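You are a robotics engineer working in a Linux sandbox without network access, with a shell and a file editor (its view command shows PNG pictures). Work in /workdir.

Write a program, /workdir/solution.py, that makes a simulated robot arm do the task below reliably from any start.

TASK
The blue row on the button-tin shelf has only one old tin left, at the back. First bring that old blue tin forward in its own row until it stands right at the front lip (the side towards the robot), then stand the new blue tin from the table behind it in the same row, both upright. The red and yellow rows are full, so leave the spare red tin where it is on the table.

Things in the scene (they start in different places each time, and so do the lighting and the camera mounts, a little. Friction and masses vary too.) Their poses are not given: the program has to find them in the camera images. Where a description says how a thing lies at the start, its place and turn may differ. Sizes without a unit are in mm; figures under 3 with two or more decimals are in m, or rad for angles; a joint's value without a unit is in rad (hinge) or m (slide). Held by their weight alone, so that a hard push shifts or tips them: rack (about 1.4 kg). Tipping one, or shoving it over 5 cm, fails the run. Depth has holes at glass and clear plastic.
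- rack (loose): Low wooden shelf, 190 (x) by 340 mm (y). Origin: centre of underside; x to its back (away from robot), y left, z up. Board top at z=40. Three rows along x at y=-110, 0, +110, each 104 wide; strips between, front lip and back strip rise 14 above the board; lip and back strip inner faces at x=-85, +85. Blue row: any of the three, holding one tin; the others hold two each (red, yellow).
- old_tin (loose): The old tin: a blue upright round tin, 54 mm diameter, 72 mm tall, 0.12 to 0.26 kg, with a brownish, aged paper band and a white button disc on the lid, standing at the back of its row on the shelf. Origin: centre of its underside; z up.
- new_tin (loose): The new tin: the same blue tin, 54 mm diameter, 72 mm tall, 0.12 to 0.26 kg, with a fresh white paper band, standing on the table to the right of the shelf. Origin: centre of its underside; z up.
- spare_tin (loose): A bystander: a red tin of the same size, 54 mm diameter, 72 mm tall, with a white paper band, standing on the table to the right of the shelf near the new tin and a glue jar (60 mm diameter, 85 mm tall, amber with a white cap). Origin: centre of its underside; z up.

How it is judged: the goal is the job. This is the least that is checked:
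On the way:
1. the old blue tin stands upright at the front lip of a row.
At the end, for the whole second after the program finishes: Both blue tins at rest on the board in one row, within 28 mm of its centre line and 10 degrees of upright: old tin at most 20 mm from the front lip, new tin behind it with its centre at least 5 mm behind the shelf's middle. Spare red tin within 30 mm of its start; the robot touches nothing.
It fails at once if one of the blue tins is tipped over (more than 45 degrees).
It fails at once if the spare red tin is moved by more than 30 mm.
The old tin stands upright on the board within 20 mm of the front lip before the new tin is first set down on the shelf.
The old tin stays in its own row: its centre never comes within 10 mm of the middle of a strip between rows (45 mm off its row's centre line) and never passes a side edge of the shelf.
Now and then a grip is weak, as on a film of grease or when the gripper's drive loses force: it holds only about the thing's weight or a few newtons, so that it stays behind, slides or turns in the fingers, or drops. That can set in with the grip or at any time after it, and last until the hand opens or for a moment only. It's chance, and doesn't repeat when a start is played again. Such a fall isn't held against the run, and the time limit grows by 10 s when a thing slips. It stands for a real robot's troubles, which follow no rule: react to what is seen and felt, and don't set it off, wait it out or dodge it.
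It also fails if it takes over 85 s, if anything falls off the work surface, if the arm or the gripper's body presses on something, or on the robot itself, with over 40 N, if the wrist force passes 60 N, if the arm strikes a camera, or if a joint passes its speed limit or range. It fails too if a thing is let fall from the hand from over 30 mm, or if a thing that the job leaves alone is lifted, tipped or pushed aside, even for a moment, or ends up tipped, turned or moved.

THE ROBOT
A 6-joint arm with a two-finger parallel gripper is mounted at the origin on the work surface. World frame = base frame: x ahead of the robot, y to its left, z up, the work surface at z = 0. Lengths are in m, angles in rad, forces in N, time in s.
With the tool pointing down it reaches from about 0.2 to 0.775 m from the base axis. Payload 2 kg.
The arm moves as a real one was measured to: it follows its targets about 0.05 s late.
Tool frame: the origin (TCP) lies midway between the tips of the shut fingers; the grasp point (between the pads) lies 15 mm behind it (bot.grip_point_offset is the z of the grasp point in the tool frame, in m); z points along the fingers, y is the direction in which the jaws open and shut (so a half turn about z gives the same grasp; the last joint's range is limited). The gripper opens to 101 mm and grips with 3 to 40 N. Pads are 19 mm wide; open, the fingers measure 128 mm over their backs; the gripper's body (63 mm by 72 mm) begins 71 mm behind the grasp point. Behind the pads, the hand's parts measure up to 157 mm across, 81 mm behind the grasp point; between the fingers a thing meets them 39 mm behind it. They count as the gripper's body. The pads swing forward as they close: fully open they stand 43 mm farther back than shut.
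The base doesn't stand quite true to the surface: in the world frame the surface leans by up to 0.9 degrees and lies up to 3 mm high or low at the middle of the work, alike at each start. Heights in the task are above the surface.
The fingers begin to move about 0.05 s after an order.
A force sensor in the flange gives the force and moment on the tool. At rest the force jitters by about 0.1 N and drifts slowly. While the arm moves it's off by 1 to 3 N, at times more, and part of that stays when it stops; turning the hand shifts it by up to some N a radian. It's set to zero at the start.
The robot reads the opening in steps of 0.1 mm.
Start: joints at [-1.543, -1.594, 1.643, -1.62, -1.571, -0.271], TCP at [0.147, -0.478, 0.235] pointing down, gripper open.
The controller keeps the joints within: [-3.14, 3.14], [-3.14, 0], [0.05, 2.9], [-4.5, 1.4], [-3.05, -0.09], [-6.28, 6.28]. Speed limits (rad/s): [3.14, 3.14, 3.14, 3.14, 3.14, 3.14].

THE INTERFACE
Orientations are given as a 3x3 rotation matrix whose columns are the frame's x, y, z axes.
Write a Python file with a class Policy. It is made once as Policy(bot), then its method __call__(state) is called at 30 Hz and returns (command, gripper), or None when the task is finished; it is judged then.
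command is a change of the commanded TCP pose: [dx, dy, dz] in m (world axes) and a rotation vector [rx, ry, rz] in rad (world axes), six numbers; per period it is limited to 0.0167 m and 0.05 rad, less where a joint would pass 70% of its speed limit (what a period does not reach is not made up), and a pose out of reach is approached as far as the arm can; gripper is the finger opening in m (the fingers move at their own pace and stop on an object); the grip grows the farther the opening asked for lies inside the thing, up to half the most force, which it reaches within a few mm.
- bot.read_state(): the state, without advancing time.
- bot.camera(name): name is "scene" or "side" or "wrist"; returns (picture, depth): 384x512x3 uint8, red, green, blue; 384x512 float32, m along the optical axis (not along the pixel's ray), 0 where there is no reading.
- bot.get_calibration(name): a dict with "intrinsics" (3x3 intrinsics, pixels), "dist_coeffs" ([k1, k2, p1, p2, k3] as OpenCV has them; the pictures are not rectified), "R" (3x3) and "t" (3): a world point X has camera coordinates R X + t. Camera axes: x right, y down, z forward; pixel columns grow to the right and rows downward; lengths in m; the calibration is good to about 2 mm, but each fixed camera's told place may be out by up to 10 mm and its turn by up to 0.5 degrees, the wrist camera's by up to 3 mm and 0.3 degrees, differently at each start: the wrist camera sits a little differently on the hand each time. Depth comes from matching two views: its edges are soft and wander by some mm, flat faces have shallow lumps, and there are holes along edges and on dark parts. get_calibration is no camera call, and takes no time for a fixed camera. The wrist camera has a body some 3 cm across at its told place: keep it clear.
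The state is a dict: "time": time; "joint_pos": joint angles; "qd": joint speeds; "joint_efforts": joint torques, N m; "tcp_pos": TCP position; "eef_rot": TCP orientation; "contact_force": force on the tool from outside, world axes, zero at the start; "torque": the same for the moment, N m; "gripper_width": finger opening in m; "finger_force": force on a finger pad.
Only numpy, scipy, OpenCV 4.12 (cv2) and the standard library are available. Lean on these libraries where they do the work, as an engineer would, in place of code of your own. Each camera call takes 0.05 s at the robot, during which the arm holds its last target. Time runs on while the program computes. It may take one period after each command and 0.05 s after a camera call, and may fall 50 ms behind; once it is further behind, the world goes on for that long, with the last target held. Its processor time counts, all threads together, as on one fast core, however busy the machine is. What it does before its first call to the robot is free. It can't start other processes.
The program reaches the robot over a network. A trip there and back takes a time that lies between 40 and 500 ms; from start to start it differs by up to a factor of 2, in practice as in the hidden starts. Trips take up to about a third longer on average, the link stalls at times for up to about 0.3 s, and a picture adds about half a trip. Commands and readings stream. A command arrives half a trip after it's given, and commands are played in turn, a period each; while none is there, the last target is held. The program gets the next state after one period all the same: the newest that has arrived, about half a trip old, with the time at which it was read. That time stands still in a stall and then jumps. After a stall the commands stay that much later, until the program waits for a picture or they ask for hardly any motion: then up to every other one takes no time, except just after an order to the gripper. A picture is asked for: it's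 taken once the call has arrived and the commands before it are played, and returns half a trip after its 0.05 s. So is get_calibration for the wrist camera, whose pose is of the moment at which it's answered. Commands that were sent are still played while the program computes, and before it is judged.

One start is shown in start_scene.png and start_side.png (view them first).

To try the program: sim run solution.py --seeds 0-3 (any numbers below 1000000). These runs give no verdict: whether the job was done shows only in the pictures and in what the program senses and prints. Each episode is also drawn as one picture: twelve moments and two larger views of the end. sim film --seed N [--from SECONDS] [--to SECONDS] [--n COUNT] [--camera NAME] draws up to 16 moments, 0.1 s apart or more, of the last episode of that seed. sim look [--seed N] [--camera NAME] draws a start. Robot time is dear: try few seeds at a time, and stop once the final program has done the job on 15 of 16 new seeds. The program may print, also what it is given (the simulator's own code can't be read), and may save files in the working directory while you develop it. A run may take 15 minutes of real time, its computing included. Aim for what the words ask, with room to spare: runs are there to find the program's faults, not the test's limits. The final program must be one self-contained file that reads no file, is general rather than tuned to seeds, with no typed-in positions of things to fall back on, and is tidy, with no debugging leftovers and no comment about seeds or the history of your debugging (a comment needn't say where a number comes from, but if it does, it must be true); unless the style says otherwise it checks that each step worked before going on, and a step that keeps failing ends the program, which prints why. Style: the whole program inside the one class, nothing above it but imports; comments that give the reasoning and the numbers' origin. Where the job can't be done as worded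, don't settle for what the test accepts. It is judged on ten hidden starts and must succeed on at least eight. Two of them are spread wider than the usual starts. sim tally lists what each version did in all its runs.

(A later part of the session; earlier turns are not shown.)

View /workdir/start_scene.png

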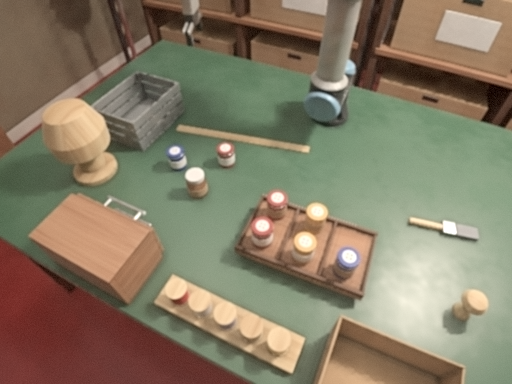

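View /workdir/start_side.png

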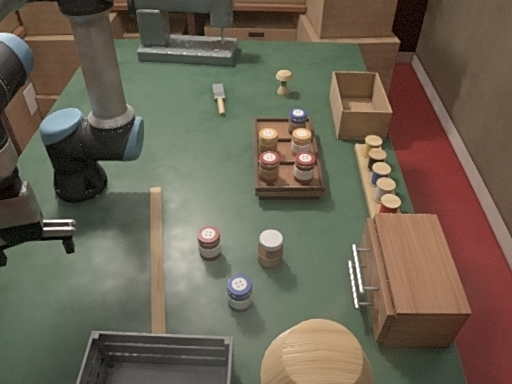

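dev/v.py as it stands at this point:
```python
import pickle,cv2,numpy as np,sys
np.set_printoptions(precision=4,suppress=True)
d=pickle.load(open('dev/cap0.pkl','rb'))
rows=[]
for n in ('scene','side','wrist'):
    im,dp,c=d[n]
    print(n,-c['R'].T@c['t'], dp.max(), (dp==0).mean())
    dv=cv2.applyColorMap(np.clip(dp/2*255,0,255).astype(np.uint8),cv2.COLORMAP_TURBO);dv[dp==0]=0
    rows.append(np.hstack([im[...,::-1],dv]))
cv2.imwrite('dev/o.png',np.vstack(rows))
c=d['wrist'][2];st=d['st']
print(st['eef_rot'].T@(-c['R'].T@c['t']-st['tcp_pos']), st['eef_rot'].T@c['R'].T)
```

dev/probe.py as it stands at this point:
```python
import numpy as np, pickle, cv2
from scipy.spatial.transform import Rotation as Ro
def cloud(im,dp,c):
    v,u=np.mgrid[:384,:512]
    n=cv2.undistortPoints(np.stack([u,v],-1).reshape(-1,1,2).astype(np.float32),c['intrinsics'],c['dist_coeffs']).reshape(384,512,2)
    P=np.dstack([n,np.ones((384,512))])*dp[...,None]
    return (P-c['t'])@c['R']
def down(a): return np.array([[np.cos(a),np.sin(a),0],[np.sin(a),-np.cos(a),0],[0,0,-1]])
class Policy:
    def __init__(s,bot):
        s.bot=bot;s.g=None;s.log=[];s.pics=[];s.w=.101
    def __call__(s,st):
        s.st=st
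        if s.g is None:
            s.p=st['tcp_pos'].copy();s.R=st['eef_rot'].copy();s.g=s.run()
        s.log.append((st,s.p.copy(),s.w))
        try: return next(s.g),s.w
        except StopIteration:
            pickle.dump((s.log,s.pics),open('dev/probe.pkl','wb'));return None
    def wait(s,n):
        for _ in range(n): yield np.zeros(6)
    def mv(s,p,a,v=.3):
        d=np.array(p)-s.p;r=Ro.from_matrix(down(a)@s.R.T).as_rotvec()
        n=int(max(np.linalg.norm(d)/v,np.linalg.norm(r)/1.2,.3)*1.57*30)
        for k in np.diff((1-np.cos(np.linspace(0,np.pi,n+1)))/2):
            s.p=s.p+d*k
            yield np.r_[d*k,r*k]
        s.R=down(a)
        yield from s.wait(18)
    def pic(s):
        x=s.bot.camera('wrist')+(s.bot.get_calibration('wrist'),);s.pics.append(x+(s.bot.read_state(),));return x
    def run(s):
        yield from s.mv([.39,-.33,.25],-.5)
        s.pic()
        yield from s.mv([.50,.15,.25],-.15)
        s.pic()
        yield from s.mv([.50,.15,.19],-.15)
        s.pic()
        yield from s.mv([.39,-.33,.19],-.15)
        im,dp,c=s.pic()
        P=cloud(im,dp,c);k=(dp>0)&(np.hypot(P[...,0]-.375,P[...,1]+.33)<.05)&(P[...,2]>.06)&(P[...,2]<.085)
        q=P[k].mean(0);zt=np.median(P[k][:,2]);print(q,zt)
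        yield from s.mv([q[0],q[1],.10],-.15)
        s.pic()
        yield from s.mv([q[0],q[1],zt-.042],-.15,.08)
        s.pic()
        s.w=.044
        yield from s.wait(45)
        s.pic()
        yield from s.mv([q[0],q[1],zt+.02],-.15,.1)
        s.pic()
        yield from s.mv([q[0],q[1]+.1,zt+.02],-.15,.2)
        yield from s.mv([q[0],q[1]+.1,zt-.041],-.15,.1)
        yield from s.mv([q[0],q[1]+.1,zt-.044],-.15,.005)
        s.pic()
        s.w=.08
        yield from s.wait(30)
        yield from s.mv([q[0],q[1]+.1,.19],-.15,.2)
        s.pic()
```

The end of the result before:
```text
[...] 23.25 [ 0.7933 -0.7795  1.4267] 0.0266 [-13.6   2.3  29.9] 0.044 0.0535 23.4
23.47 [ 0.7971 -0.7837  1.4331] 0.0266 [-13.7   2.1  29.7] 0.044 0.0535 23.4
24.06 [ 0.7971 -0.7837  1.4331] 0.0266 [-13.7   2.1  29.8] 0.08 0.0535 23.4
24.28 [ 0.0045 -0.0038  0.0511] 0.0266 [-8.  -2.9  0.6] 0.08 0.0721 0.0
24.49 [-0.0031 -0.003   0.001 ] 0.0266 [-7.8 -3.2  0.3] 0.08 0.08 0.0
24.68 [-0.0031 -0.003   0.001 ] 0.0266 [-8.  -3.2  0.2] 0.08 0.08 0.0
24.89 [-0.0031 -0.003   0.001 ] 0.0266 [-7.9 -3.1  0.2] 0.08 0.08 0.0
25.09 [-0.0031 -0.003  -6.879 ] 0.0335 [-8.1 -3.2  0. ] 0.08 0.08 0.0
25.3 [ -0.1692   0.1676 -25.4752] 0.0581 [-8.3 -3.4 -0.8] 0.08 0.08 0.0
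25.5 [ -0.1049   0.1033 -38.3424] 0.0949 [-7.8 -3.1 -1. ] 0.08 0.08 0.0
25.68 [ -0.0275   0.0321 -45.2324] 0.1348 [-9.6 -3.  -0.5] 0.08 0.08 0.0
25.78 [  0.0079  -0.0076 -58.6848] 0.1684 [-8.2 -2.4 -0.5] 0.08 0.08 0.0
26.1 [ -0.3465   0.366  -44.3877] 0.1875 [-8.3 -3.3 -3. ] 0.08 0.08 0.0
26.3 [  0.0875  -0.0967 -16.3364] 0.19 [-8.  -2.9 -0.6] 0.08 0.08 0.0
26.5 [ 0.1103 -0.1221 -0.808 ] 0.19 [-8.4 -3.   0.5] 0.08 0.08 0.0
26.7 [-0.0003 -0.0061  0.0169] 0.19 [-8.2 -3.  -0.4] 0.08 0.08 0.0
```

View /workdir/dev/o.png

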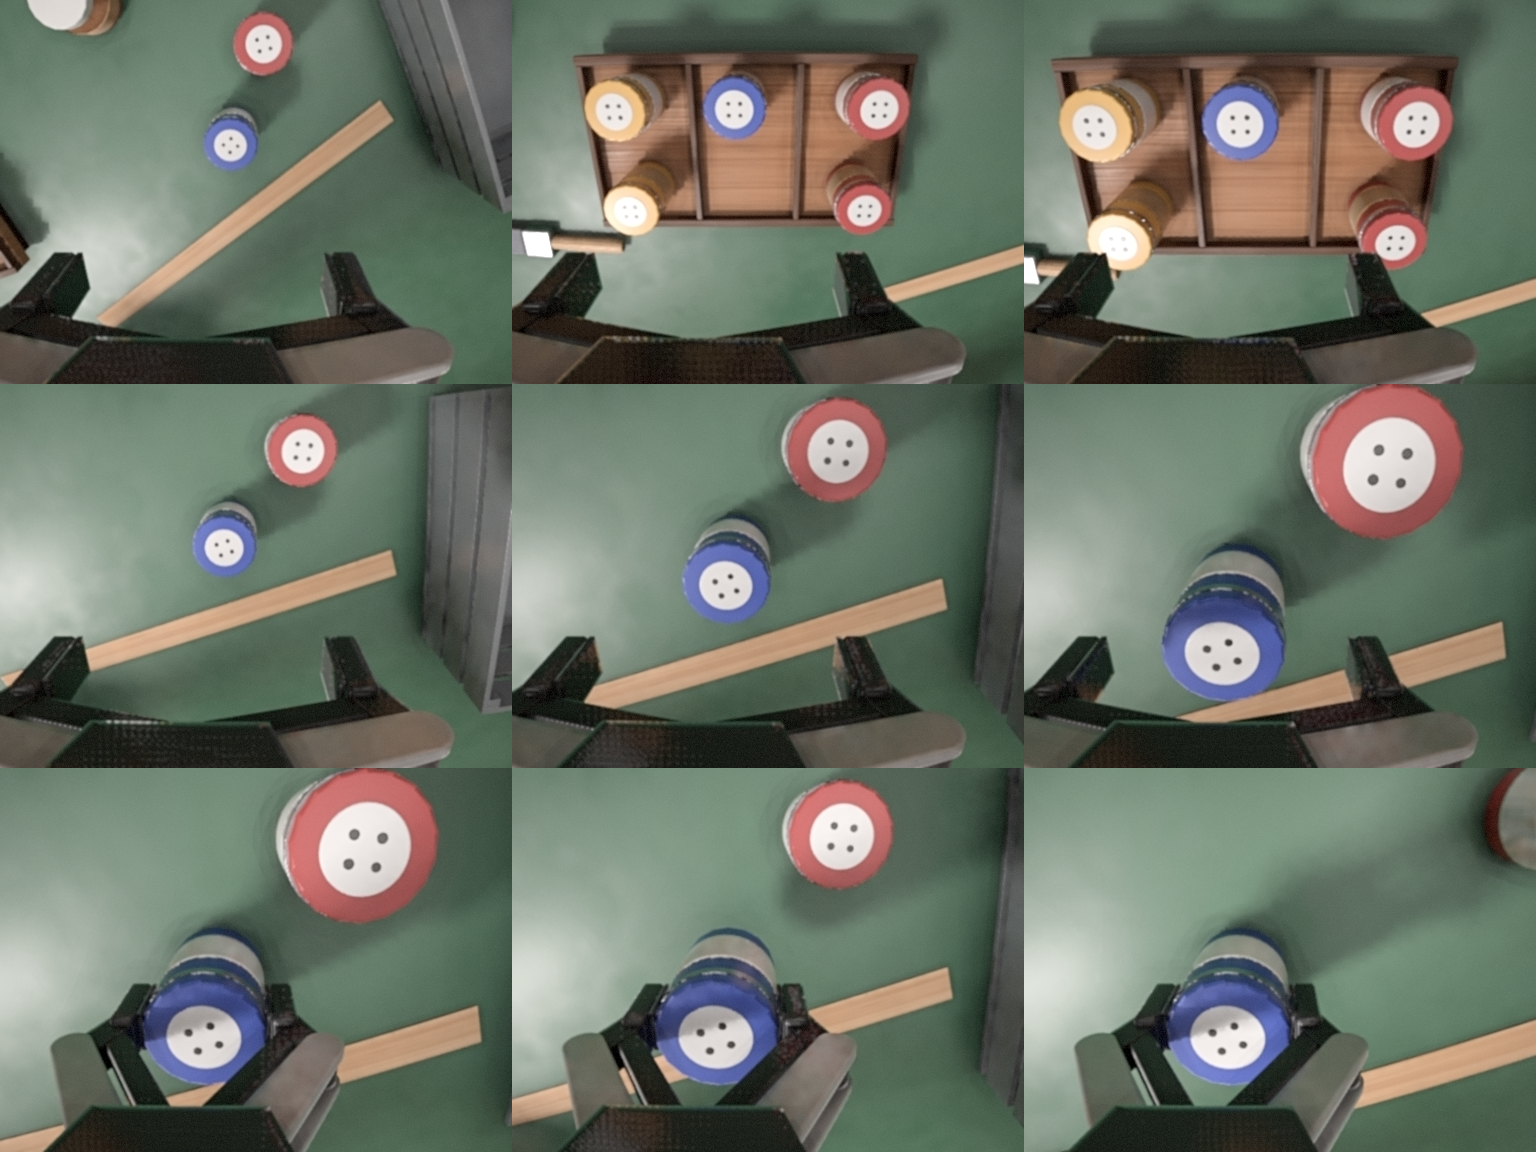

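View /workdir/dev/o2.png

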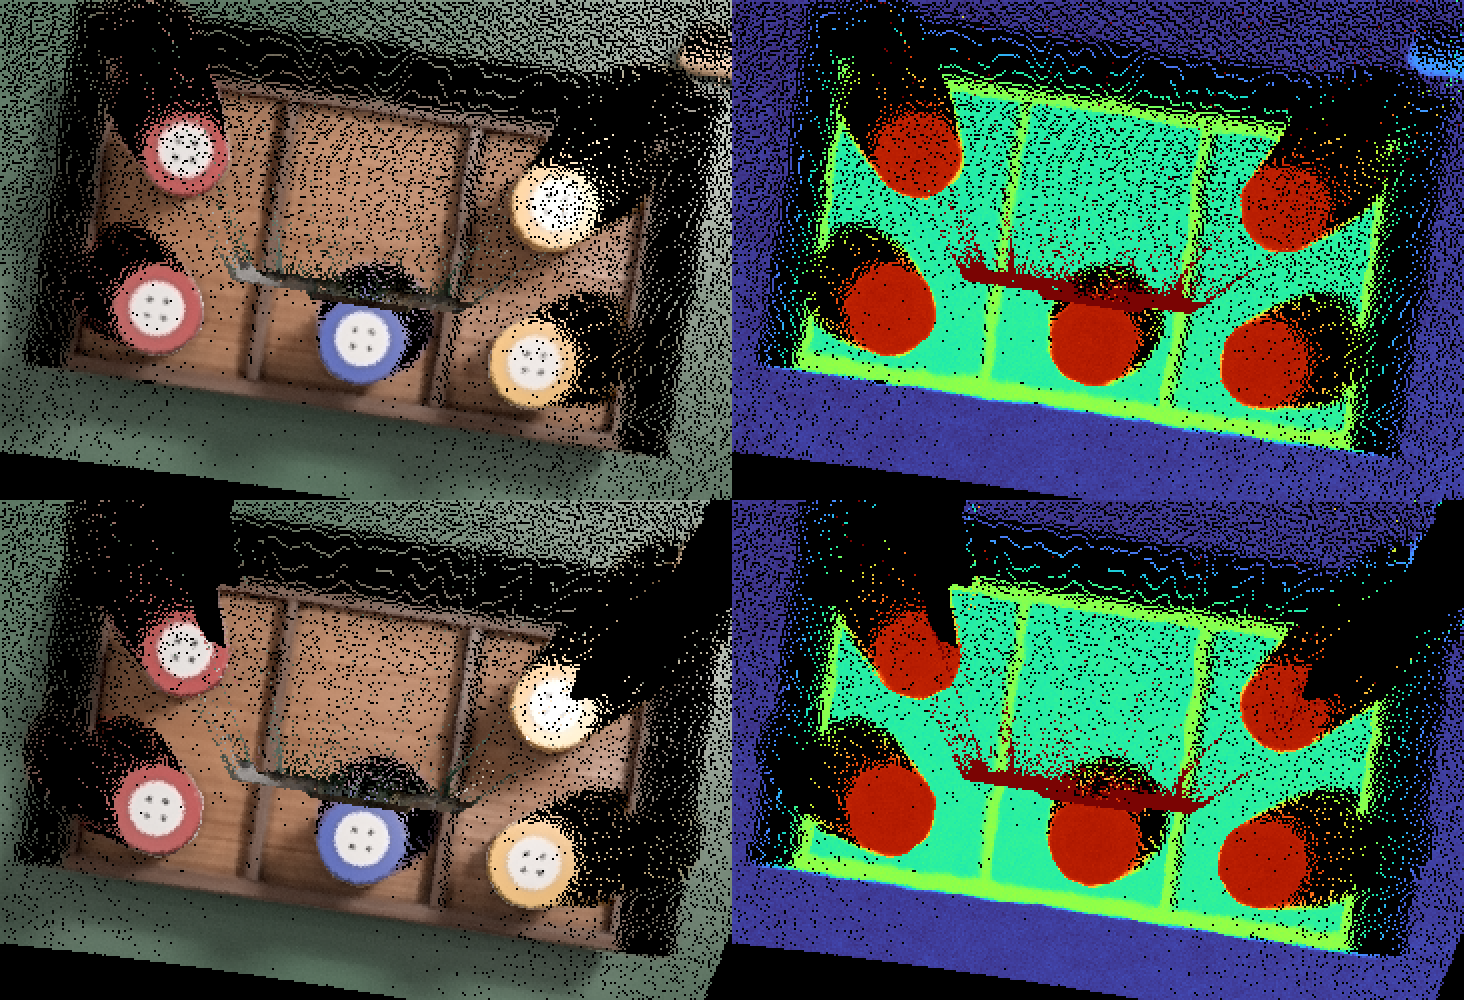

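```bash
cd /workdir; cat > solution.py <<'E'
from types import SimpleNamespace

import cv2
import numpy as np
from scipy import ndimage, optimize, sparse
from scipy.sparse.csgraph import dijkstra
from scipy.spatial.transform import Rotation


class Policy:
    """Brings the old blue tin to the front lip, then stands the new one behind it.

    The fixed cameras give a rough layout, the wrist camera the exact one. A held tin
    is measured by the same camera, at the same turn of the hand, as the shelf it is
    set on, so the camera's mounting error cancels. The job is one generator that
    yields a command per period. Units: m, rad, N, s.
    """

    # Sizes from the task description.
    RADIUS, HEIGHT = 0.027, 0.072
    SHELF_HALF = np.array([0.095, 0.170])
    BOARD, STRIP_TOP = 0.040, 0.054
    LIP = 0.085
    ROWS = np.array([-0.110, 0.0, 0.110])
    # Middle lines of the strips, which lie outside the lip faces and the 104 mm rows.
    STRIPS_X = np.array([-0.090, 0.090])
    STRIPS_Y = np.array([-0.166, -0.055, 0.055, 0.166])

    # The old tin stops just short of the lip, so as not to shove the loose shelf.
    FRONT_X = -LIP + RADIUS + 0.003
    # The new tin goes well behind the middle, with 16 mm left to the back strip.
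    BACK_X = 0.042

    # Openings: widest (fingers out of the camera's way), 13 mm of play on each side
    # of a tin, and far enough inside it for the full grip.
    WIDE, OPEN, SHUT = 0.101, 0.080, 0.044
    # TCP below the lid. The pads then hold the tin above its middle, where it hangs
    # upright, and the lid stays 12 mm clear of the hand (39 + 15 mm behind the TCP).
    GRIP_DEPTH = 0.042
    # Contact is stiff (about 20 N/mm, measured) and felt late over the network, so a
    # tin is let go this far above the surface instead of being pressed onto it.
    RELEASE_GAP = 0.001
    # Height of the carried tin's underside: were it to drop on the board, the
    # fingertips would still pass over its lid.
    CARRY = 0.085
    # TCP height for looking and travelling: the whole shelf fits in the picture.
    HOVER = 0.25
    # Distances from the base axis that are used freely, inside the arm's 0.2 to 0.775.
    NEAR, FAR = 0.25, 0.75

    # The height map spans the arm's reach on the work surface.
    MAP_ORIGIN, MAP_SHAPE, CELL = np.array([0.0, -0.8]), (200, 300), 0.005
    RATE = 30
    TRIES = 4

    def __init__(self, bot):
        self.bot = bot
        self.rays = {}
        self.opening = self.WIDE
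        self.heights = np.zeros(self.MAP_SHAPE, np.float32)
        self.cells = self.MAP_ORIGIN + (np.dstack(np.indices(self.MAP_SHAPE)) + 0.5) * self.CELL
        self.steps = self.job()

    def __call__(self, state):
        self.state = state
        try:
            command = next(self.steps)
        except StopIteration:
            return None
        except RuntimeError as why:
            print(f"Stopped: {why}")
            return None
        return command, self.opening

    # ------------------------------------------------------------------ the job

    def job(self):
        # The commanded pose, kept up to date by adding up the commands.
        self.pos = self.state["tcp_pos"].copy()
        self.yaw = self.yaw_of(self.state["eef_rot"])
        old, new = self.find_layout()
        old = yield from self.bring_old_forward(old)
        yield from self.stand_new_behind(new, old)
        print("Done: the old tin is at the front lip and the new tin stands behind it.")

    def bring_old_forward(self, old):
        for _ in range(self.TRIES):
            # The jaws shut along the row, so the pads cage the tin in the direction of
            # travel and it can't pivot and trip if it sinks onto the board.
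            view = yield from self.look_at_shelf([0.0, self.row], -np.pi / 2)
            old = self.old_tin(view, old)
            if not (yield from self.pick(old, self.yaw)):
                continue
            held = yield from self.lift_clear(old)
            if held is None:
                continue
            goal = self.on_board([self.FRONT_X, self.row])
            # 6 mm up is enough: the row is empty.
            yield from self.move(self.pos + goal + [0, 0, 0.006] - held.foot, speed=0.12,
                                 stop=self.lost)
            if not (yield from self.put_down(goal)):
                continue
            view = yield from self.look_at_shelf([0.0, 0.0], 0.0)
            old = self.old_tin(view, old)
            if self.at_lip(old):
                return old
            print("The old tin is not at the lip yet.")
        raise RuntimeError("the old tin could not be brought to the front lip")

    def stand_new_behind(self, new, old):
        where = new.foot[:2]
        for _ in range(self.TRIES):
            view = yield from self.look_from(where, self.shelf[2])
            new = self.new_tin(view, old)
            if new is None:
                # It has gone out of the wrist camera's sight: ask the fixed ones.
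                new = self.new_tin(self.capture("scene"), old) or self.new_tin(self.capture("side"), old)
                if new is None:
                    raise RuntimeError("the new tin is nowhere to be seen standing")
                where = new.foot[:2]
                continue
            where = new.foot[:2]
            if not self.behind(new):
                goal = self.on_board([self.BACK_X, self.row])
                # The tin that is to be carried is no obstacle.
                self.heights[np.linalg.norm(self.cells - new.lid[:2], axis=2) < self.RADIUS + 0.008] = 0
                route = self.plan_route(where, goal[:2])
                if not (yield from self.pick(new, self.freest_yaw(new))):
                    continue
                held = yield from self.lift_clear(new)
                if held is None:
                    continue
                yield from self.carry(route, held)
                where = self.state["tcp_pos"][:2].copy()
                if not (yield from self.put_down(goal)):
                    continue
            view = yield from self.look_at_shelf([0.0, 0.0], 0.0)
            old = self.old_tin(view, old)
            if not self.at_lip(old):
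                raise RuntimeError("the old tin has been moved off the lip")
            new = self.new_tin(view, old)
            if new is not None and self.behind(new):
                return
            print("The new tin is not in its place yet.")
        raise RuntimeError("the new tin could not be stood behind the old one")

    def old_tin(self, view, last):
        """The old tin is the blue tin in the blue row that is nearest to where it last was."""
        tins = [t for t in self.find_tins(view) if self.in_row(t, 0.045)]
        if not tins:
            raise RuntimeError("the old tin is not standing in its row")
        return min(tins, key=lambda t: np.linalg.norm(t.foot - last.foot))

    def new_tin(self, view, old):
        """The best seen blue tin that is not the old one, or None."""
        tins = [t for t in self.find_tins(view)
                if np.linalg.norm(t.foot[:2] - old.foot[:2]) > 1.5 * self.RADIUS]
        return max(tins, key=lambda t: t.area, default=None)

    def in_row(self, tin, play):
        x, y = self.to_shelf(tin.foot[:2])
        return abs(x) < self.LIP and abs(y - self.row) < play

    def stands_in_row(self, tin):
        # Tighter than the 28 mm and 10 degrees that are asked for.
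        return (self.in_row(tin, 0.018) and tin.tilt < np.radians(7)
                and abs(tin.top - self.BOARD - self.HEIGHT) < 0.006)

    def at_lip(self, tin):
        gap = self.to_shelf(tin.foot[:2])[0] - self.RADIUS + self.LIP
        return self.stands_in_row(tin) and gap < 0.010

    def behind(self, tin):
        return self.stands_in_row(tin) and self.to_shelf(tin.foot[:2])[0] > 0.018

    # ------------------------------------------------------------------ handling a tin

    def pick(self, tin, yaw):
        """Grips the tin from above. Withdraws and returns False if the grip is no good."""
        self.opening = self.OPEN
        middle = (tin.lid + tin.foot) / 2
        grip = np.r_[(tin.lid[:2] + middle[:2]) / 2, tin.lid[2] - self.GRIP_DEPTH]
        # Line up above the height of the shelf's tins, then come straight down.
        yield from self.move([grip[0], grip[1], self.BOARD + self.HEIGHT + 0.02], yaw)
        if not (yield from self.move(grip, speed=0.12, stop=self.bump_guard(15.0))):
            print("The hand met something on its way down.")
            yield from self.rise()
            return False
        self.opening = self.SHUT
        yield from self.wait_until(lambda: self.state["finger_force"] > 15 or self.lost(), 2.0)
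        yield from self.idle(3)
        if self.lost() or self.state["gripper_width"] > 2 * self.RADIUS + 0.006:
            print("The fingers did not shut on the tin.")
            yield from self.let_go()
            return False
        return True

    def lift_clear(self, tin):
        """Lifts the tin a little and checks that it came along. Returns it as held, or None."""
        yield from self.move(self.pos + [0, 0, 0.008], speed=0.05)
        held = yield from self.look_at_hand()
        if held is not None and held.lid[2] - tin.lid[2] > 0.004 and self.state["finger_force"] > 10:
            return held
        print("The grip is weak: setting the tin back to grip it anew.")
        if held is not None:
            yield from self.lower(held.lid[2] - tin.lid[2])
        yield from self.let_go()
        return None

    def carry(self, route, held):
        """Takes the tin along the route, turning the hand to the shelf. Stops if it is lost."""
        path = route + [0, 0, self.pos[2] - held.lowest]
        path[:, :2] += np.linspace(1, 0, len(path))[:, None] * (self.pos - path[0])[:2]
        if (yield from self.move(path[0], speed=0.2, stop=self.lost)):
            yield from self.follow(path, self.shelf[2], 0.25, stop=self.lost)

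    def put_down(self, goal):
        """Stands the held tin on the goal and withdraws. False if the tin has been lost."""
        held = None if self.lost() else (yield from self.look_at_hand())
        if held is None:
            print("The tin has slipped out of the hand.")
            yield from self.let_go()
            return False
        # The tin is measured afresh, since it may have slid or turned in the fingers.
        shift = goal[:2] - held.foot[:2]
        if np.linalg.norm(shift) > 0.001 and held.lowest > goal[2] + 0.002:
            yield from self.move(self.pos + np.r_[shift, 0], speed=0.05)
        yield from self.lower(held.lowest - goal[2])
        yield from self.let_go()
        return True

    def lower(self, clearance):
        drop = clearance - self.RELEASE_GAP
        if drop <= 0:
            return
        touched = self.bump_guard(8.0)
        if not (yield from self.move(self.pos - [0, 0, drop], speed=0.06, stop=touched)):
            # Commands under way go on pressing: take them back.
            yield from self.move(np.r_[self.pos[:2], self.state["tcp_pos"][2] + 0.001], speed=0.06)

    def let_go(self):
        yield from self.idle(3)
        self.opening = self.OPEN
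        yield from self.wait_until(lambda: self.state["gripper_width"] > self.OPEN - 0.012, 2.5)
        yield from self.rise()

    def rise(self):
        """Straight up, until the fingertips are well above the lids of the shelf's tins."""
        top = self.BOARD + self.HEIGHT + 0.03
        yield from self.move(np.r_[self.pos[:2], max(top, self.pos[2] + 0.02)], speed=0.2)

    def lost(self):
        """The fingers have shut farther than a tin lets them."""
        return self.state["gripper_width"] < 2 * self.RADIUS - 0.006

    def bump_guard(self, limit):
        """A test for an upward push on the tool; relative, as the sensor's zero wanders."""
        zero = self.state["contact_force"][2]
        return lambda: self.state["contact_force"][2] - zero > limit

    # ------------------------------------------------------------------ planning

    def spread(self, radius):
        """Per map cell, the height of the highest thing within the radius."""
        return cv2.dilate(self.heights, self.disc(radius))

    def disc(self, radius):
        size = 2 * round(radius / self.CELL) + 1
        return cv2.getStructuringElement(cv2.MORPH_ELLIPSE, (size, size))

    def freest_yaw(self, tin):
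        """The turn of the hand with room for it around the tin, near the shelf's if possible."""
        # Boxes round the hand at its gripping opening, in the tool frame: middle (x, y),
        # half size (x, y), and height of the underside over the TCP.
        parts = [((0, 0), (0.010, 0.054), 0.005),            # fingers
                 ((0, 0), (0.020, 0.079), 0.045),            # their links
                 ((0, 0), (0.036, 0.079), 0.080),            # body
                 (self.camera_t[:2], (0.03, 0.03), -self.camera_t[2] - 0.03)]
        offsets = self.cells - tin.lid[:2]
        near = (np.linalg.norm(offsets, axis=2) < 0.2) & (self.heights > 0.02)
        offsets, over_tcp = offsets[near], self.heights[near] - (tin.top - self.GRIP_DEPTH)

        def merit(turn):
            local = offsets @ self.pointing_down(self.shelf[2] + turn)[:2, :2]
            room = 0.03  # more than this is of no use
            for middle, half, underside in parts:
                outside = np.abs(local[over_tcp > underside] - middle) - half
                room = np.linalg.norm(outside.clip(0), axis=1).min(initial=room)
            return room - 0.004 * abs(turn)

        return self.shelf[2] + max(np.radians(np.arange(-90, 91, 10)), key=merit)

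    def plan_route(self, start, goal):
        """A path for the tin's underside that goes round other things rather than over them.

        A tin that drops on a free, flat spot stays upright and can be picked up again;
        one that drops on an edge or on another tin does not.
        """
        # The tin with the fingers reaches 41 mm from the axis, the links and body 79 mm
        # (from 75 mm above the tin's underside), the camera 120 mm (from 175 mm above).
        floor = np.maximum.reduce([self.spread(0.050), self.spread(0.090) - 0.075,
                                   self.spread(0.130) - 0.175]) + 0.018
        reach = np.linalg.norm(self.cells, axis=2)
        cost = (1 + 3.0 * (self.spread(0.040) > 0.02) + 1.0 * (self.spread(0.070) > 0.065)
                + 12.0 * (floor > self.CARRY) + 100.0 * (floor > 0.145)
                + 100.0 * ((reach < self.NEAR) | (reach > self.FAR)))
        cost = ndimage.gaussian_filter(cost, 1.0).ravel()

        index = np.arange(cost.size).reshape(self.MAP_SHAPE)
        pairs = [(index[1:], index[:-1], 1), (index[:, 1:], index[:, :-1], 1),
                 (index[1:, 1:], index[:-1, :-1], 2 ** 0.5), (index[1:, :-1], index[:-1, 1:], 2 ** 0.5)]
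        tails, heads, weights = (np.concatenate(part, axis=None) for part in
                                 zip(*[(a, b, (cost[a] + cost[b]) * step) for a, b, step in pairs]))
        graph = sparse.csr_matrix((weights, (tails, heads)), shape=(cost.size, cost.size))
        source, target = index[self.cell_of(start)], index[self.cell_of(goal)]
        _, onward = dijkstra(graph, directed=False, indices=target, return_predecessors=True)
        nodes = [source]
        while nodes[-1] != target:
            nodes.append(onward[nodes[-1]])

        # Round off the grid's corners; repeating the ends keeps them in their place.
        xy = np.vstack([[start] * 12, self.cells.reshape(-1, 2)[nodes], [goal] * 12])
        xy = ndimage.gaussian_filter1d(xy, 3.0, axis=0, mode="nearest")
        needed = np.maximum(floor[self.cell_of(xy)], self.CARRY)
        z = ndimage.uniform_filter1d(ndimage.maximum_filter1d(needed, 17), 17, mode="nearest")
        return np.c_[xy, z + self.surface_z(self.table, xy)]

    def cell_of(self, xy):
        ij = ((xy - self.MAP_ORIGIN) // self.CELL).astype(int)
        return tuple(ij.clip(0, np.array(self.MAP_SHAPE) - 1).T)

    # ------------------------------------------------------------------ motion

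    def move(self, goal, yaw=None, speed=0.4, stop=None):
        return self.follow(np.array([self.pos, goal]), self.yaw if yaw is None else yaw, speed, stop)

    def follow(self, path, yaw, speed, stop=None):
        """Streams a polyline with a smooth start and end. False if stop() cut it short."""
        along = np.r_[0, np.cumsum(np.linalg.norm(np.diff(path, axis=0), axis=1))]
        first_yaw, turn = self.yaw, yaw - self.yaw
        # The turn stays under the 0.05 rad a period that a command may ask for.
        cruise = max(along[-1] / speed, abs(turn) / 1.2, 0.1)
        ramp = np.hanning(round(np.clip(cruise, 0.25, 0.6) * self.RATE) + 2)[1:-1]
        rate = np.convolve(np.ones(int(np.ceil(cruise * self.RATE))), ramp)
        for share in np.cumsum(rate) / rate.sum():
            if stop is not None and stop():
                return False
            pos = np.array([np.interp(share * along[-1], along, axis) for axis in path.T])
            yaw = first_yaw + share * turn
            command = np.r_[pos - self.pos, 0, 0, yaw - self.yaw]
            self.pos, self.yaw = pos, yaw
            yield command
        return True

    def idle(self, periods):
        for _ in range(periods):
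            yield np.zeros(6)

    def wait_until(self, done, timeout):
        for _ in range(round(timeout * self.RATE)):
            if done():
                break
            yield np.zeros(6)

    @staticmethod
    def pointing_down(yaw):
        return (Rotation.from_euler("z", yaw) * Rotation.from_euler("x", np.pi)).as_matrix()

    @staticmethod
    def yaw_of(rot):
        return np.arctan2(rot[1, 0], rot[0, 0])

    # ------------------------------------------------------------------ looking

    def look(self):
        """A wrist picture taken with the arm at rest."""
        for _ in range(self.TRIES):
            # The picture waits for the commands before it; these cover the arm's lag.
            yield from self.idle(6)
            view = self.capture("wrist")
            if np.abs(self.state["qd"]).max() < 0.03:
                break
        # Whatever the controller did not reach is not made up: carry on from here.
        if np.linalg.norm(self.state["tcp_pos"] - self.pos) > 0.003:
            self.pos = self.state["tcp_pos"].copy()
            self.yaw += (self.yaw_of(self.state["eef_rot"]) - self.yaw + np.pi) % (2 * np.pi) - np.pi
        return view

    def look_from(self, xy, yaw):
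        """Looks down from above a point and enters what is seen in the height map."""
        self.opening = self.WIDE
        # The raised arm keeps clear of its full stretch.
        reach = np.linalg.norm(xy)
        xy = xy * np.clip(reach, self.NEAR, self.FAR - 0.06) / reach
        if self.pos[2] < self.HOVER - 0.03 and np.linalg.norm(xy - self.pos[:2]) > 0.2:
            yield from self.move(np.r_[self.pos[:2], self.HOVER])
        yield from self.move(np.r_[xy, self.HOVER], yaw)
        view = yield from self.look()
        self.level(view)
        self.table = view.table
        heights, seen = self.rasterise(view)
        # The close view replaces the map where it can, shadows of tins included. Tall
        # clutter stays, as its top may be out of the picture.
        seen = cv2.morphologyEx(seen.astype(np.uint8), cv2.MORPH_CLOSE, self.disc(0.035))
        replace = (cv2.erode(seen, self.disc(0.015)) > 0) & (self.heights < 0.13)
        self.heights = np.where(replace, heights, np.maximum(heights, self.heights))
        return view

    def look_at_shelf(self, spot, turn):
        view = yield from self.look_from(self.from_shelf(spot), self.shelf[2] + turn)
        self.fit_shelf(view)
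        return view

    def look_at_hand(self):
        """The tin between the fingers, or None."""
        view = yield from self.look()
        self.level(view, self.table)
        tins = [t for t in self.find_tins(view)
                if np.linalg.norm(t.lid[:2] - self.pos[:2]) < self.RADIUS]
        return tins[0] if tins and not self.lost() else None

    def capture(self, name):
        """Per pixel: the world point, whether it can be trusted, and whether it is blue."""
        picture, depth = self.bot.camera(name)
        self.state = self.bot.read_state()
        tcp, rot = self.state["tcp_pos"], self.state["eef_rot"]
        if name == "wrist":
            lens, to_world, origin = self.wrist_lens, rot @ self.camera_rot, tcp + rot @ self.camera_t
        else:
            lens = self.bot.get_calibration(name)
            to_world, origin = lens["R"].T, -lens["R"].T @ lens["t"]
        if name not in self.rays:
            pixels = np.dstack(np.indices(depth.shape, np.float32)[::-1]).reshape(-1, 1, 2)
            flat = cv2.undistortPoints(pixels, lens["intrinsics"], lens["dist_coeffs"])
            self.rays[name] = np.dstack([flat.reshape(*depth.shape, 2), np.ones_like(depth)])
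        points = (self.rays[name] * depth[..., None]) @ to_world.T + origin

        # Soft depth edges put points in mid-air: drop pixels where the depth jumps.
        box = np.ones((3, 3), np.uint8)
        jump = cv2.dilate(depth, box) - cv2.erode(np.where(depth > 0, depth, np.float32(9)), box)
        valid = (depth > 0) & (jump < 0.025 * depth)
        red, green, blue = picture.astype(int).transpose(2, 0, 1)
        is_blue = blue - np.maximum(red, green) > 8 + 0.12 * blue
        view = SimpleNamespace(points=points, valid=valid, blue=is_blue, wrist=name == "wrist")
        if not view.wrist:
            self.level(view)
        return view

    def level(self, view, table=None):
        """Adds heights above the work surface, which leans a little, and finds it if not given."""
        if table is None:
            sample = view.points[::4, ::4][view.valid[::4, ::4]]
            sample = sample[np.linalg.norm(sample[:, :2], axis=1) < 0.9]
            table = np.zeros(3)
            for band in (0.025, 0.012, 0.006, 0.003):
                flat = sample[np.abs(sample[:, 2] - self.surface_z(table, sample[:, :2])) < band]
                if len(flat) < 100:
                    raise RuntimeError("the work surface is not in sight")
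                table = np.linalg.lstsq(np.c_[flat[:, :2], np.ones(len(flat))], flat[:, 2], rcond=None)[0]
        view.table = table
        view.height = view.points[..., 2] - self.surface_z(table, view.points[..., :2])

    @staticmethod
    def surface_z(plane, xy):
        return xy @ plane[:2] + plane[2]

    def rasterise(self, view):
        """The view as a height map without the robot, and the cells that it shows."""
        tcp = self.state["tcp_pos"]
        xy = view.points[..., :2]
        if view.wrist:
            own = (np.linalg.norm(xy - tcp[:2], axis=2) < 0.09) & (view.points[..., 2] > tcp[2])
        else:
            # The arm's links lie near the line from the base to the tool.
            share = (xy @ tcp[:2] / (tcp[:2] @ tcp[:2])).clip(0, 1)
            own = (np.linalg.norm(xy - share[..., None] * tcp[:2], axis=2) < 0.22) & (view.height > 0.14)
        own = cv2.dilate((own & view.valid).astype(np.uint8), np.ones((13, 13), np.uint8)) > 0
        cells = self.cell_of(xy[view.valid & ~own])
        heights = np.zeros(self.MAP_SHAPE, np.float32)
        np.maximum.at(heights, cells, view.height[view.valid & ~own].astype(np.float32))
        seen = np.zeros(self.MAP_SHAPE, bool)
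        seen[cells] = True
        return heights, seen

    # ------------------------------------------------------------------ finding things

    def find_layout(self):
        """Rough places of the shelf and both blue tins, and a first height map."""
        # The wrist camera's seat on the hand is asked for once, with the arm at rest.
        self.wrist_lens = lens = self.bot.get_calibration("wrist")
        tcp, rot = self.state["tcp_pos"], self.state["eef_rot"]
        self.camera_rot = rot.T @ lens["R"].T
        self.camera_t = rot.T @ (-lens["R"].T @ lens["t"] - tcp)

        for _ in range(self.TRIES):
            tins, seen = [], np.zeros(self.MAP_SHAPE, bool)
            for name in ("scene", "side"):
                view = self.capture(name)
                heights, shown = self.rasterise(view)
                self.heights, seen = np.maximum(self.heights, heights), seen | shown
                tins += self.find_tins(view)
            # The height of the lid tells the tin on the shelf from the one on the table.
            old, new = (max((t for t in tins if abs(t.top - self.HEIGHT - base) < 0.015),
                            key=lambda t: t.area, default=None) for base in (self.BOARD, 0.0))
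            if old is not None and new is not None:
                self.match_shelf(seen, old)
                return old, new
        raise RuntimeError("the fixed cameras do not show both blue tins")

    def match_shelf(self, seen, old):
        """Finds the raised rectangle under the old tin, with bare table round it."""
        raised = (self.heights > 0.025) & (self.heights < 0.13)
        evidence = np.where(raised, 1, np.where(seen, -1, 0)).astype(np.float32)
        offsets = (np.dstack(np.indices((91, 91))) - 45) * self.CELL
        best = -np.inf
        for yaw in np.radians(np.arange(-44, 45, 2)):
            beyond = (np.abs(offsets @ self.turned(yaw)) - self.SHELF_HALF).max(axis=2)
            template = np.where(beyond < 0, 1, np.where(beyond < 0.02, -1, 0)).astype(np.float32)
            score = cv2.filter2D(evidence, -1, template)
            under_tin = (np.abs((old.foot[:2] - self.cells) @ self.turned(yaw)) < self.SHELF_HALF).all(axis=2)
            cell = np.unravel_index(np.where(under_tin, score, -np.inf).argmax(), self.MAP_SHAPE)
            if score[cell] > best:
                best, self.shelf = score[cell], np.r_[self.cells[cell], yaw]
        self.row = self.ROWS[np.abs(self.ROWS - self.to_shelf(old.foot[:2])[1]).argmin()]

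    def fit_shelf(self, view):
        """Refines the shelf's pose (x, y, yaw) on the tops of its strips, and the board's height."""
        xy, height = view.points[view.valid][:, :2], view.height[view.valid]
        inside = (np.abs(self.to_shelf(xy)) < self.SHELF_HALF + 0.025).all(axis=1)
        # The sides of the tins pass through the strips' height, too.
        off_tins = self.spread(0.008)[self.cell_of(xy)] < self.STRIP_TOP + 0.012
        tops = xy[inside & off_tins & (np.abs(height - self.STRIP_TOP) < 0.004)][::2]

        def misses(pose):
            local = (tops - pose[:2]) @ self.turned(pose[2])
            to_lines = np.c_[local[:, :1] - self.STRIPS_X, local[:, 1:] - self.STRIPS_Y]
            return to_lines[np.arange(len(tops)), np.abs(to_lines).argmin(axis=1)]

        if len(tops) < 200:
            raise RuntimeError("the shelf's strips are not in sight")
        fit = optimize.least_squares(misses, self.shelf, loss="soft_l1", f_scale=0.004, x_scale=[1, 1, 8])
        if np.mean(np.abs(fit.fun) < 0.007) < 0.7:
            raise RuntimeError("what is seen does not fit the shelf")
        self.shelf = fit.x
        board = np.median(height[inside & (np.abs(height - self.BOARD) < 0.006)])
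        self.board = view.table + [0, 0, board]

    def find_tins(self, view):
        """The standing blue tins within reach, each by its lid: a blue ring round a white disc."""
        points, height, blue = view.points[view.valid], view.height[view.valid], view.blue[view.valid]
        reach = np.linalg.norm(points[:, :2], axis=1)
        left = blue & (reach > 0.18) & (reach < 0.82) & (height > 0.05) & (height < 0.25)
        tins = []
        while left.sum() >= 12:
            # Take the densest patch of blue, as seen from above.
            counts = np.zeros(self.MAP_SHAPE, np.float32)
            np.add.at(counts, self.cell_of(points[left, :2]), 1)
            density = cv2.filter2D(counts, -1, self.disc(self.RADIUS).astype(np.float32))
            middle = self.cells[np.unravel_index(density.argmax(), self.MAP_SHAPE)]
            near = np.linalg.norm(points[:, :2] - middle, axis=1) < self.RADIUS + 0.015
            if (left & near).sum() < 12:
                break
            tin = self.measure_lid(points[near], blue[near], left[near], view)
            if tin is not None:
                tins.append(tin)
            left &= ~near
        return tins

    def measure_lid(self, points, blue, candidates, view):
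        # The disc lies within the ring's outline and above the tin's paper band.
        top = np.percentile(points[candidates, 2], 85)
        band = 0.0025 if view.wrist else 0.006
        upper = points[candidates & (points[:, 2] > top - 0.012)]
        lid = np.r_[upper[:, :2].mean(axis=0), top]
        axis = np.array([0.0, 0.0, 1.0])
        for slack in (0.010, 0.006, band, band):
            apart = np.linalg.norm(points - lid, axis=1)
            level = np.abs((points - lid) @ axis) < slack
            face = level & (apart < self.RADIUS - 0.005)
            disc = face & ~blue
            if disc.sum() < 8:
                return None
            lid = points[disc].mean(axis=0)
            if view.wrist:
                # Only the close view is fine enough to show a tilt.
                axis = np.linalg.eigh(np.cov(points[face].T))[1][:, 0]
                axis *= np.sign(axis[2])
        ring = level & blue & (apart < self.RADIUS + 0.003)
        tilt = np.arccos(min(axis[2], 1.0))
        # The ring makes up over half of a lid, though glare and fingers can hide some.
        if ring.sum() < 0.25 * disc.sum() or tilt > np.radians(45):
            return None
        foot = lid - self.HEIGHT * axis
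        return SimpleNamespace(lid=lid, foot=foot, tilt=tilt, area=min(ring.sum(), disc.sum()),
                               lowest=foot[2] - self.RADIUS * np.sin(tilt),
                               top=lid[2] - self.surface_z(view.table, lid[:2]))

    @staticmethod
    def turned(yaw):
        return np.array([[np.cos(yaw), -np.sin(yaw)], [np.sin(yaw), np.cos(yaw)]])

    def to_shelf(self, xy):
        return (xy - self.shelf[:2]) @ self.turned(self.shelf[2])

    def from_shelf(self, spot):
        return self.shelf[:2] + self.turned(self.shelf[2]) @ spot

    def on_board(self, spot):
        xy = self.from_shelf(spot)
        return np.r_[xy, self.surface_z(self.board, xy)]
E
cat > dev/off.py <<'E'
import pickle,cv2,numpy as np,sys,time
sys.path.insert(0,'.');from solution import Policy
np.set_printoptions(precision=4,suppress=True)
d=pickle.load(open('dev/cap0.pkl','rb'));log,pics=pickle.load(open('dev/probe.pkl','rb'))
class B:
    st=d['st'];w=d['wrist']
    def camera(s,n): return (s.w if n=='wrist' else d[n])[:2]
    def get_calibration(s,n): return d[n][2]
    def read_state(s): return s.st
b=B();p=Policy(b);p.state=b.st
t=time.process_time();old,new=p.find_layout();print(time.process_time()-t,old,new,p.shelf,p.row,sep='\n')
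for n in ('scene','side'): print([(t.lid,t.area) for t in p.find_tins(p.capture(n))])
for i,pc in enumerate(pics):
    b.w=pc;b.st=pc[3];p.state=b.st
    t=time.process_time()
    v=p.capture('wrist');p.level(v)
    print(i,b.st['tcp_pos'],'handeye',(b.st['tcp_pos']+b.st['eef_rot']@p.camera_t+pc[2]['R'].T@pc[2]['t'])*1000,'table',v.table)
    for x in p.find_tins(v): print('   ',x.lid,x.foot,round(np.degrees(x.tilt),1),round(x.top,4),x.area)
    if i in(1,2):
        p.heights=p.rasterise(v)[0]
        p.fit_shelf(v);print('   shelf',p.shelf,p.board-v.table,p.to_shelf(x.foot[:2]))
    print('   cpu',time.process_time()-t)
E
python3 dev/off.py
```

```text
1.9733711250000003
namespace(lid=array([0.5312, 0.1482, 0.1164]), foot=array([0.5312, 0.1482, 0.0444]), tilt=np.float64(0.0), area=np.int64(52), lowest=np.float64(0.04436045122521161), top=np.float64(0.11132556709809698))
namespace(lid=array([ 0.3838, -0.3242,  0.0751]), foot=array([ 0.3838, -0.3242,  0.0031]), tilt=np.float64(0.0), area=np.int64(23), lowest=np.float64(0.003098391570879419), top=np.float64(0.07105297117418505))
[ 0.4825  0.1475 -0.1396]
0.0
[(array([0.5312, 0.1482, 0.1164]), np.int64(52)), (array([ 0.3838, -0.3242,  0.0751]), np.int64(23))]
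[(array([0.5328, 0.1439, 0.1111]), np.int64(47))]
0 [ 0.39 -0.33  0.25] handeye [-0.0018 -0.0014  0.001 ] table [ 0.006   0.001  -0.0034]
    [ 0.3817 -0.3269  0.0711] [ 0.3825 -0.3273 -0.0009] 0.7 0.0725 818
   cpu 0.11340595599999936
1 [0.5  0.15 0.25] handeye [-0.0003 -0.006   0.0081] table [ 0.0034  0.0018 -0.0047]
    [0.5336 0.1475 0.1102] [0.5338 0.1482 0.0382] 0.6 0.1128 1158
   shelf [ 0.4831  0.1481 -0.1475] [0.     0.     0.0401] [0.0502 0.0076]
   cpu 0.2046457420000003
2 [0.5  0.15 0.19] handeye [-0.0022 -0.006  -0.0025] table [ 0.003   0.0018 -0.0044]
    [0.5337 0.1471 0.1102] [0.5342 0.1473 0.0382] 0.4 0.1128 1690
   shelf [ 0.4833  0.1477 -0.1474] [0.     0.     0.0401] [0.0504 0.0071]
   cpu 0.10814935700000028
3 [ 0.39 -0.33  0.19] handeye [-0.0018 -0.002   0.0009] table [ 0.0037  0.0017 -0.0023]
    [ 0.382  -0.3283  0.0711] [ 0.3825 -0.3284 -0.0009] 0.4 0.0725 1102
   cpu 0.037231525000000154
4 [ 0.3845 -0.3292  0.1   ] handeye [-0.0035 -0.0077  0.0033] table [ 0.0023  0.0017 -0.0016]
    [ 0.3821 -0.3287  0.0713] [ 0.3821 -0.3291 -0.0007] 0.3 0.0725 2008
   cpu 0.04080833700000053
5 [ 0.3845 -0.3292  0.0286] handeye [-0.0013  0.001  -0.0023] table [ 0.0023  0.0015 -0.0015]
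    [ 0.3823 -0.3291  0.0715] [ 0.3824 -0.329  -0.0005] 0.1 0.0726 3673
   cpu 0.04383788200000005
6 [ 0.3846 -0.3293  0.0288] handeye [-0.0027 -0.0028 -0.0005] table [ 0.0029  0.0016 -0.0018]
    [ 0.3821 -0.3316  0.0715] [ 0.3819 -0.3313 -0.0005] 0.2 0.0727 3681
   cpu 0.047466115999999836
7 [ 0.3844 -0.3291  0.0905] handeye [-0.0028 -0.006   0.0024] table [ 0.0038  0.0015 -0.0022]
    [ 0.3819 -0.3314  0.1331] [ 0.3819 -0.3312  0.0611] 0.1 0.1344 3665
   cpu 0.045707354000000144
8 [ 0.3853 -0.2299  0.0281] handeye [ 0.0002 -0.0044  0.0006] table [ 0.0027  0.0013 -0.0025]
    [ 0.3827 -0.2321  0.0709] [ 0.3827 -0.2319 -0.0011] 0.2 0.0727 3690
   cpu 0.048304383000000506
9 [ 0.3845 -0.2292  0.19  ] handeye [-0.001  -0.0061  0.0018] table [ 0.0037  0.0017 -0.0029]
    [ 0.3824 -0.2314  0.0706] [ 0.3831 -0.2311 -0.0014] 0.6 0.0725 1119
   cpu 0.040293043999999334
```

```bash
cd /workdir; for s in 1 4 6; do sim look --seed $s --camera side >/dev/null; done; ls pics; cat > dev/col.py <<'E'
import pickle,cv2,numpy as np,glob
d=pickle.load(open('dev/cap0.pkl','rb'))
ims=[d['scene'][0],d['side'][0]]+[cv2.imread(f)[...,::-1] for f in sorted(glob.glob('pics/look*'))]
out=[]
for im in ims[:8]:
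    r,g,b=im.astype(int).transpose(2,0,1)
    m=b-np.maximum(r,g)>8+.12*b
    m2=b-np.maximum(r,g)>5+.05*b
    o=im[...,::-1].copy();o[m2]=(0,255,255);o[m]=(255,0,255)
    out.append(o[70:330,130:450])
cv2.imwrite('dev/o.png',cv2.resize(np.vstack([np.hstack(out[:4]),np.hstack(out[4:8])]),None,fx=1.5,fy=1.5,interpolation=0))
print(d['side'][0][255:280,200])
E
python3 dev/col.py
```

View /workdir/dev/o.png

```text
film_2_0.png
look_1.png
look_2.png
look_3.png
look_4.png
look_5.png
look_6.png
look_7.png
look_8.png
look_9.png
[[231 223 230]
 [243 233 234]
 [233 222 218]
 [196 185 178]
 [220 209 202]
 [234 223 215]
 [217 206 198]
 [193 182 175]
 [228 218 212]
 [235 226 224]
 [231 222 227]
 [174 168 180]
 [154 149 169]
 [157 154 179]
 [158 158 184]
 [103 105 130]
 [ 30  33  54]
 [ 34  38  55]
 [ 58  63  76]
 [ 44  50  62]
 [ 24  28  39]
 [ 21  23  32]
 [ 73  72  77]
 [124 121 120]
 [108 103  98]]
```

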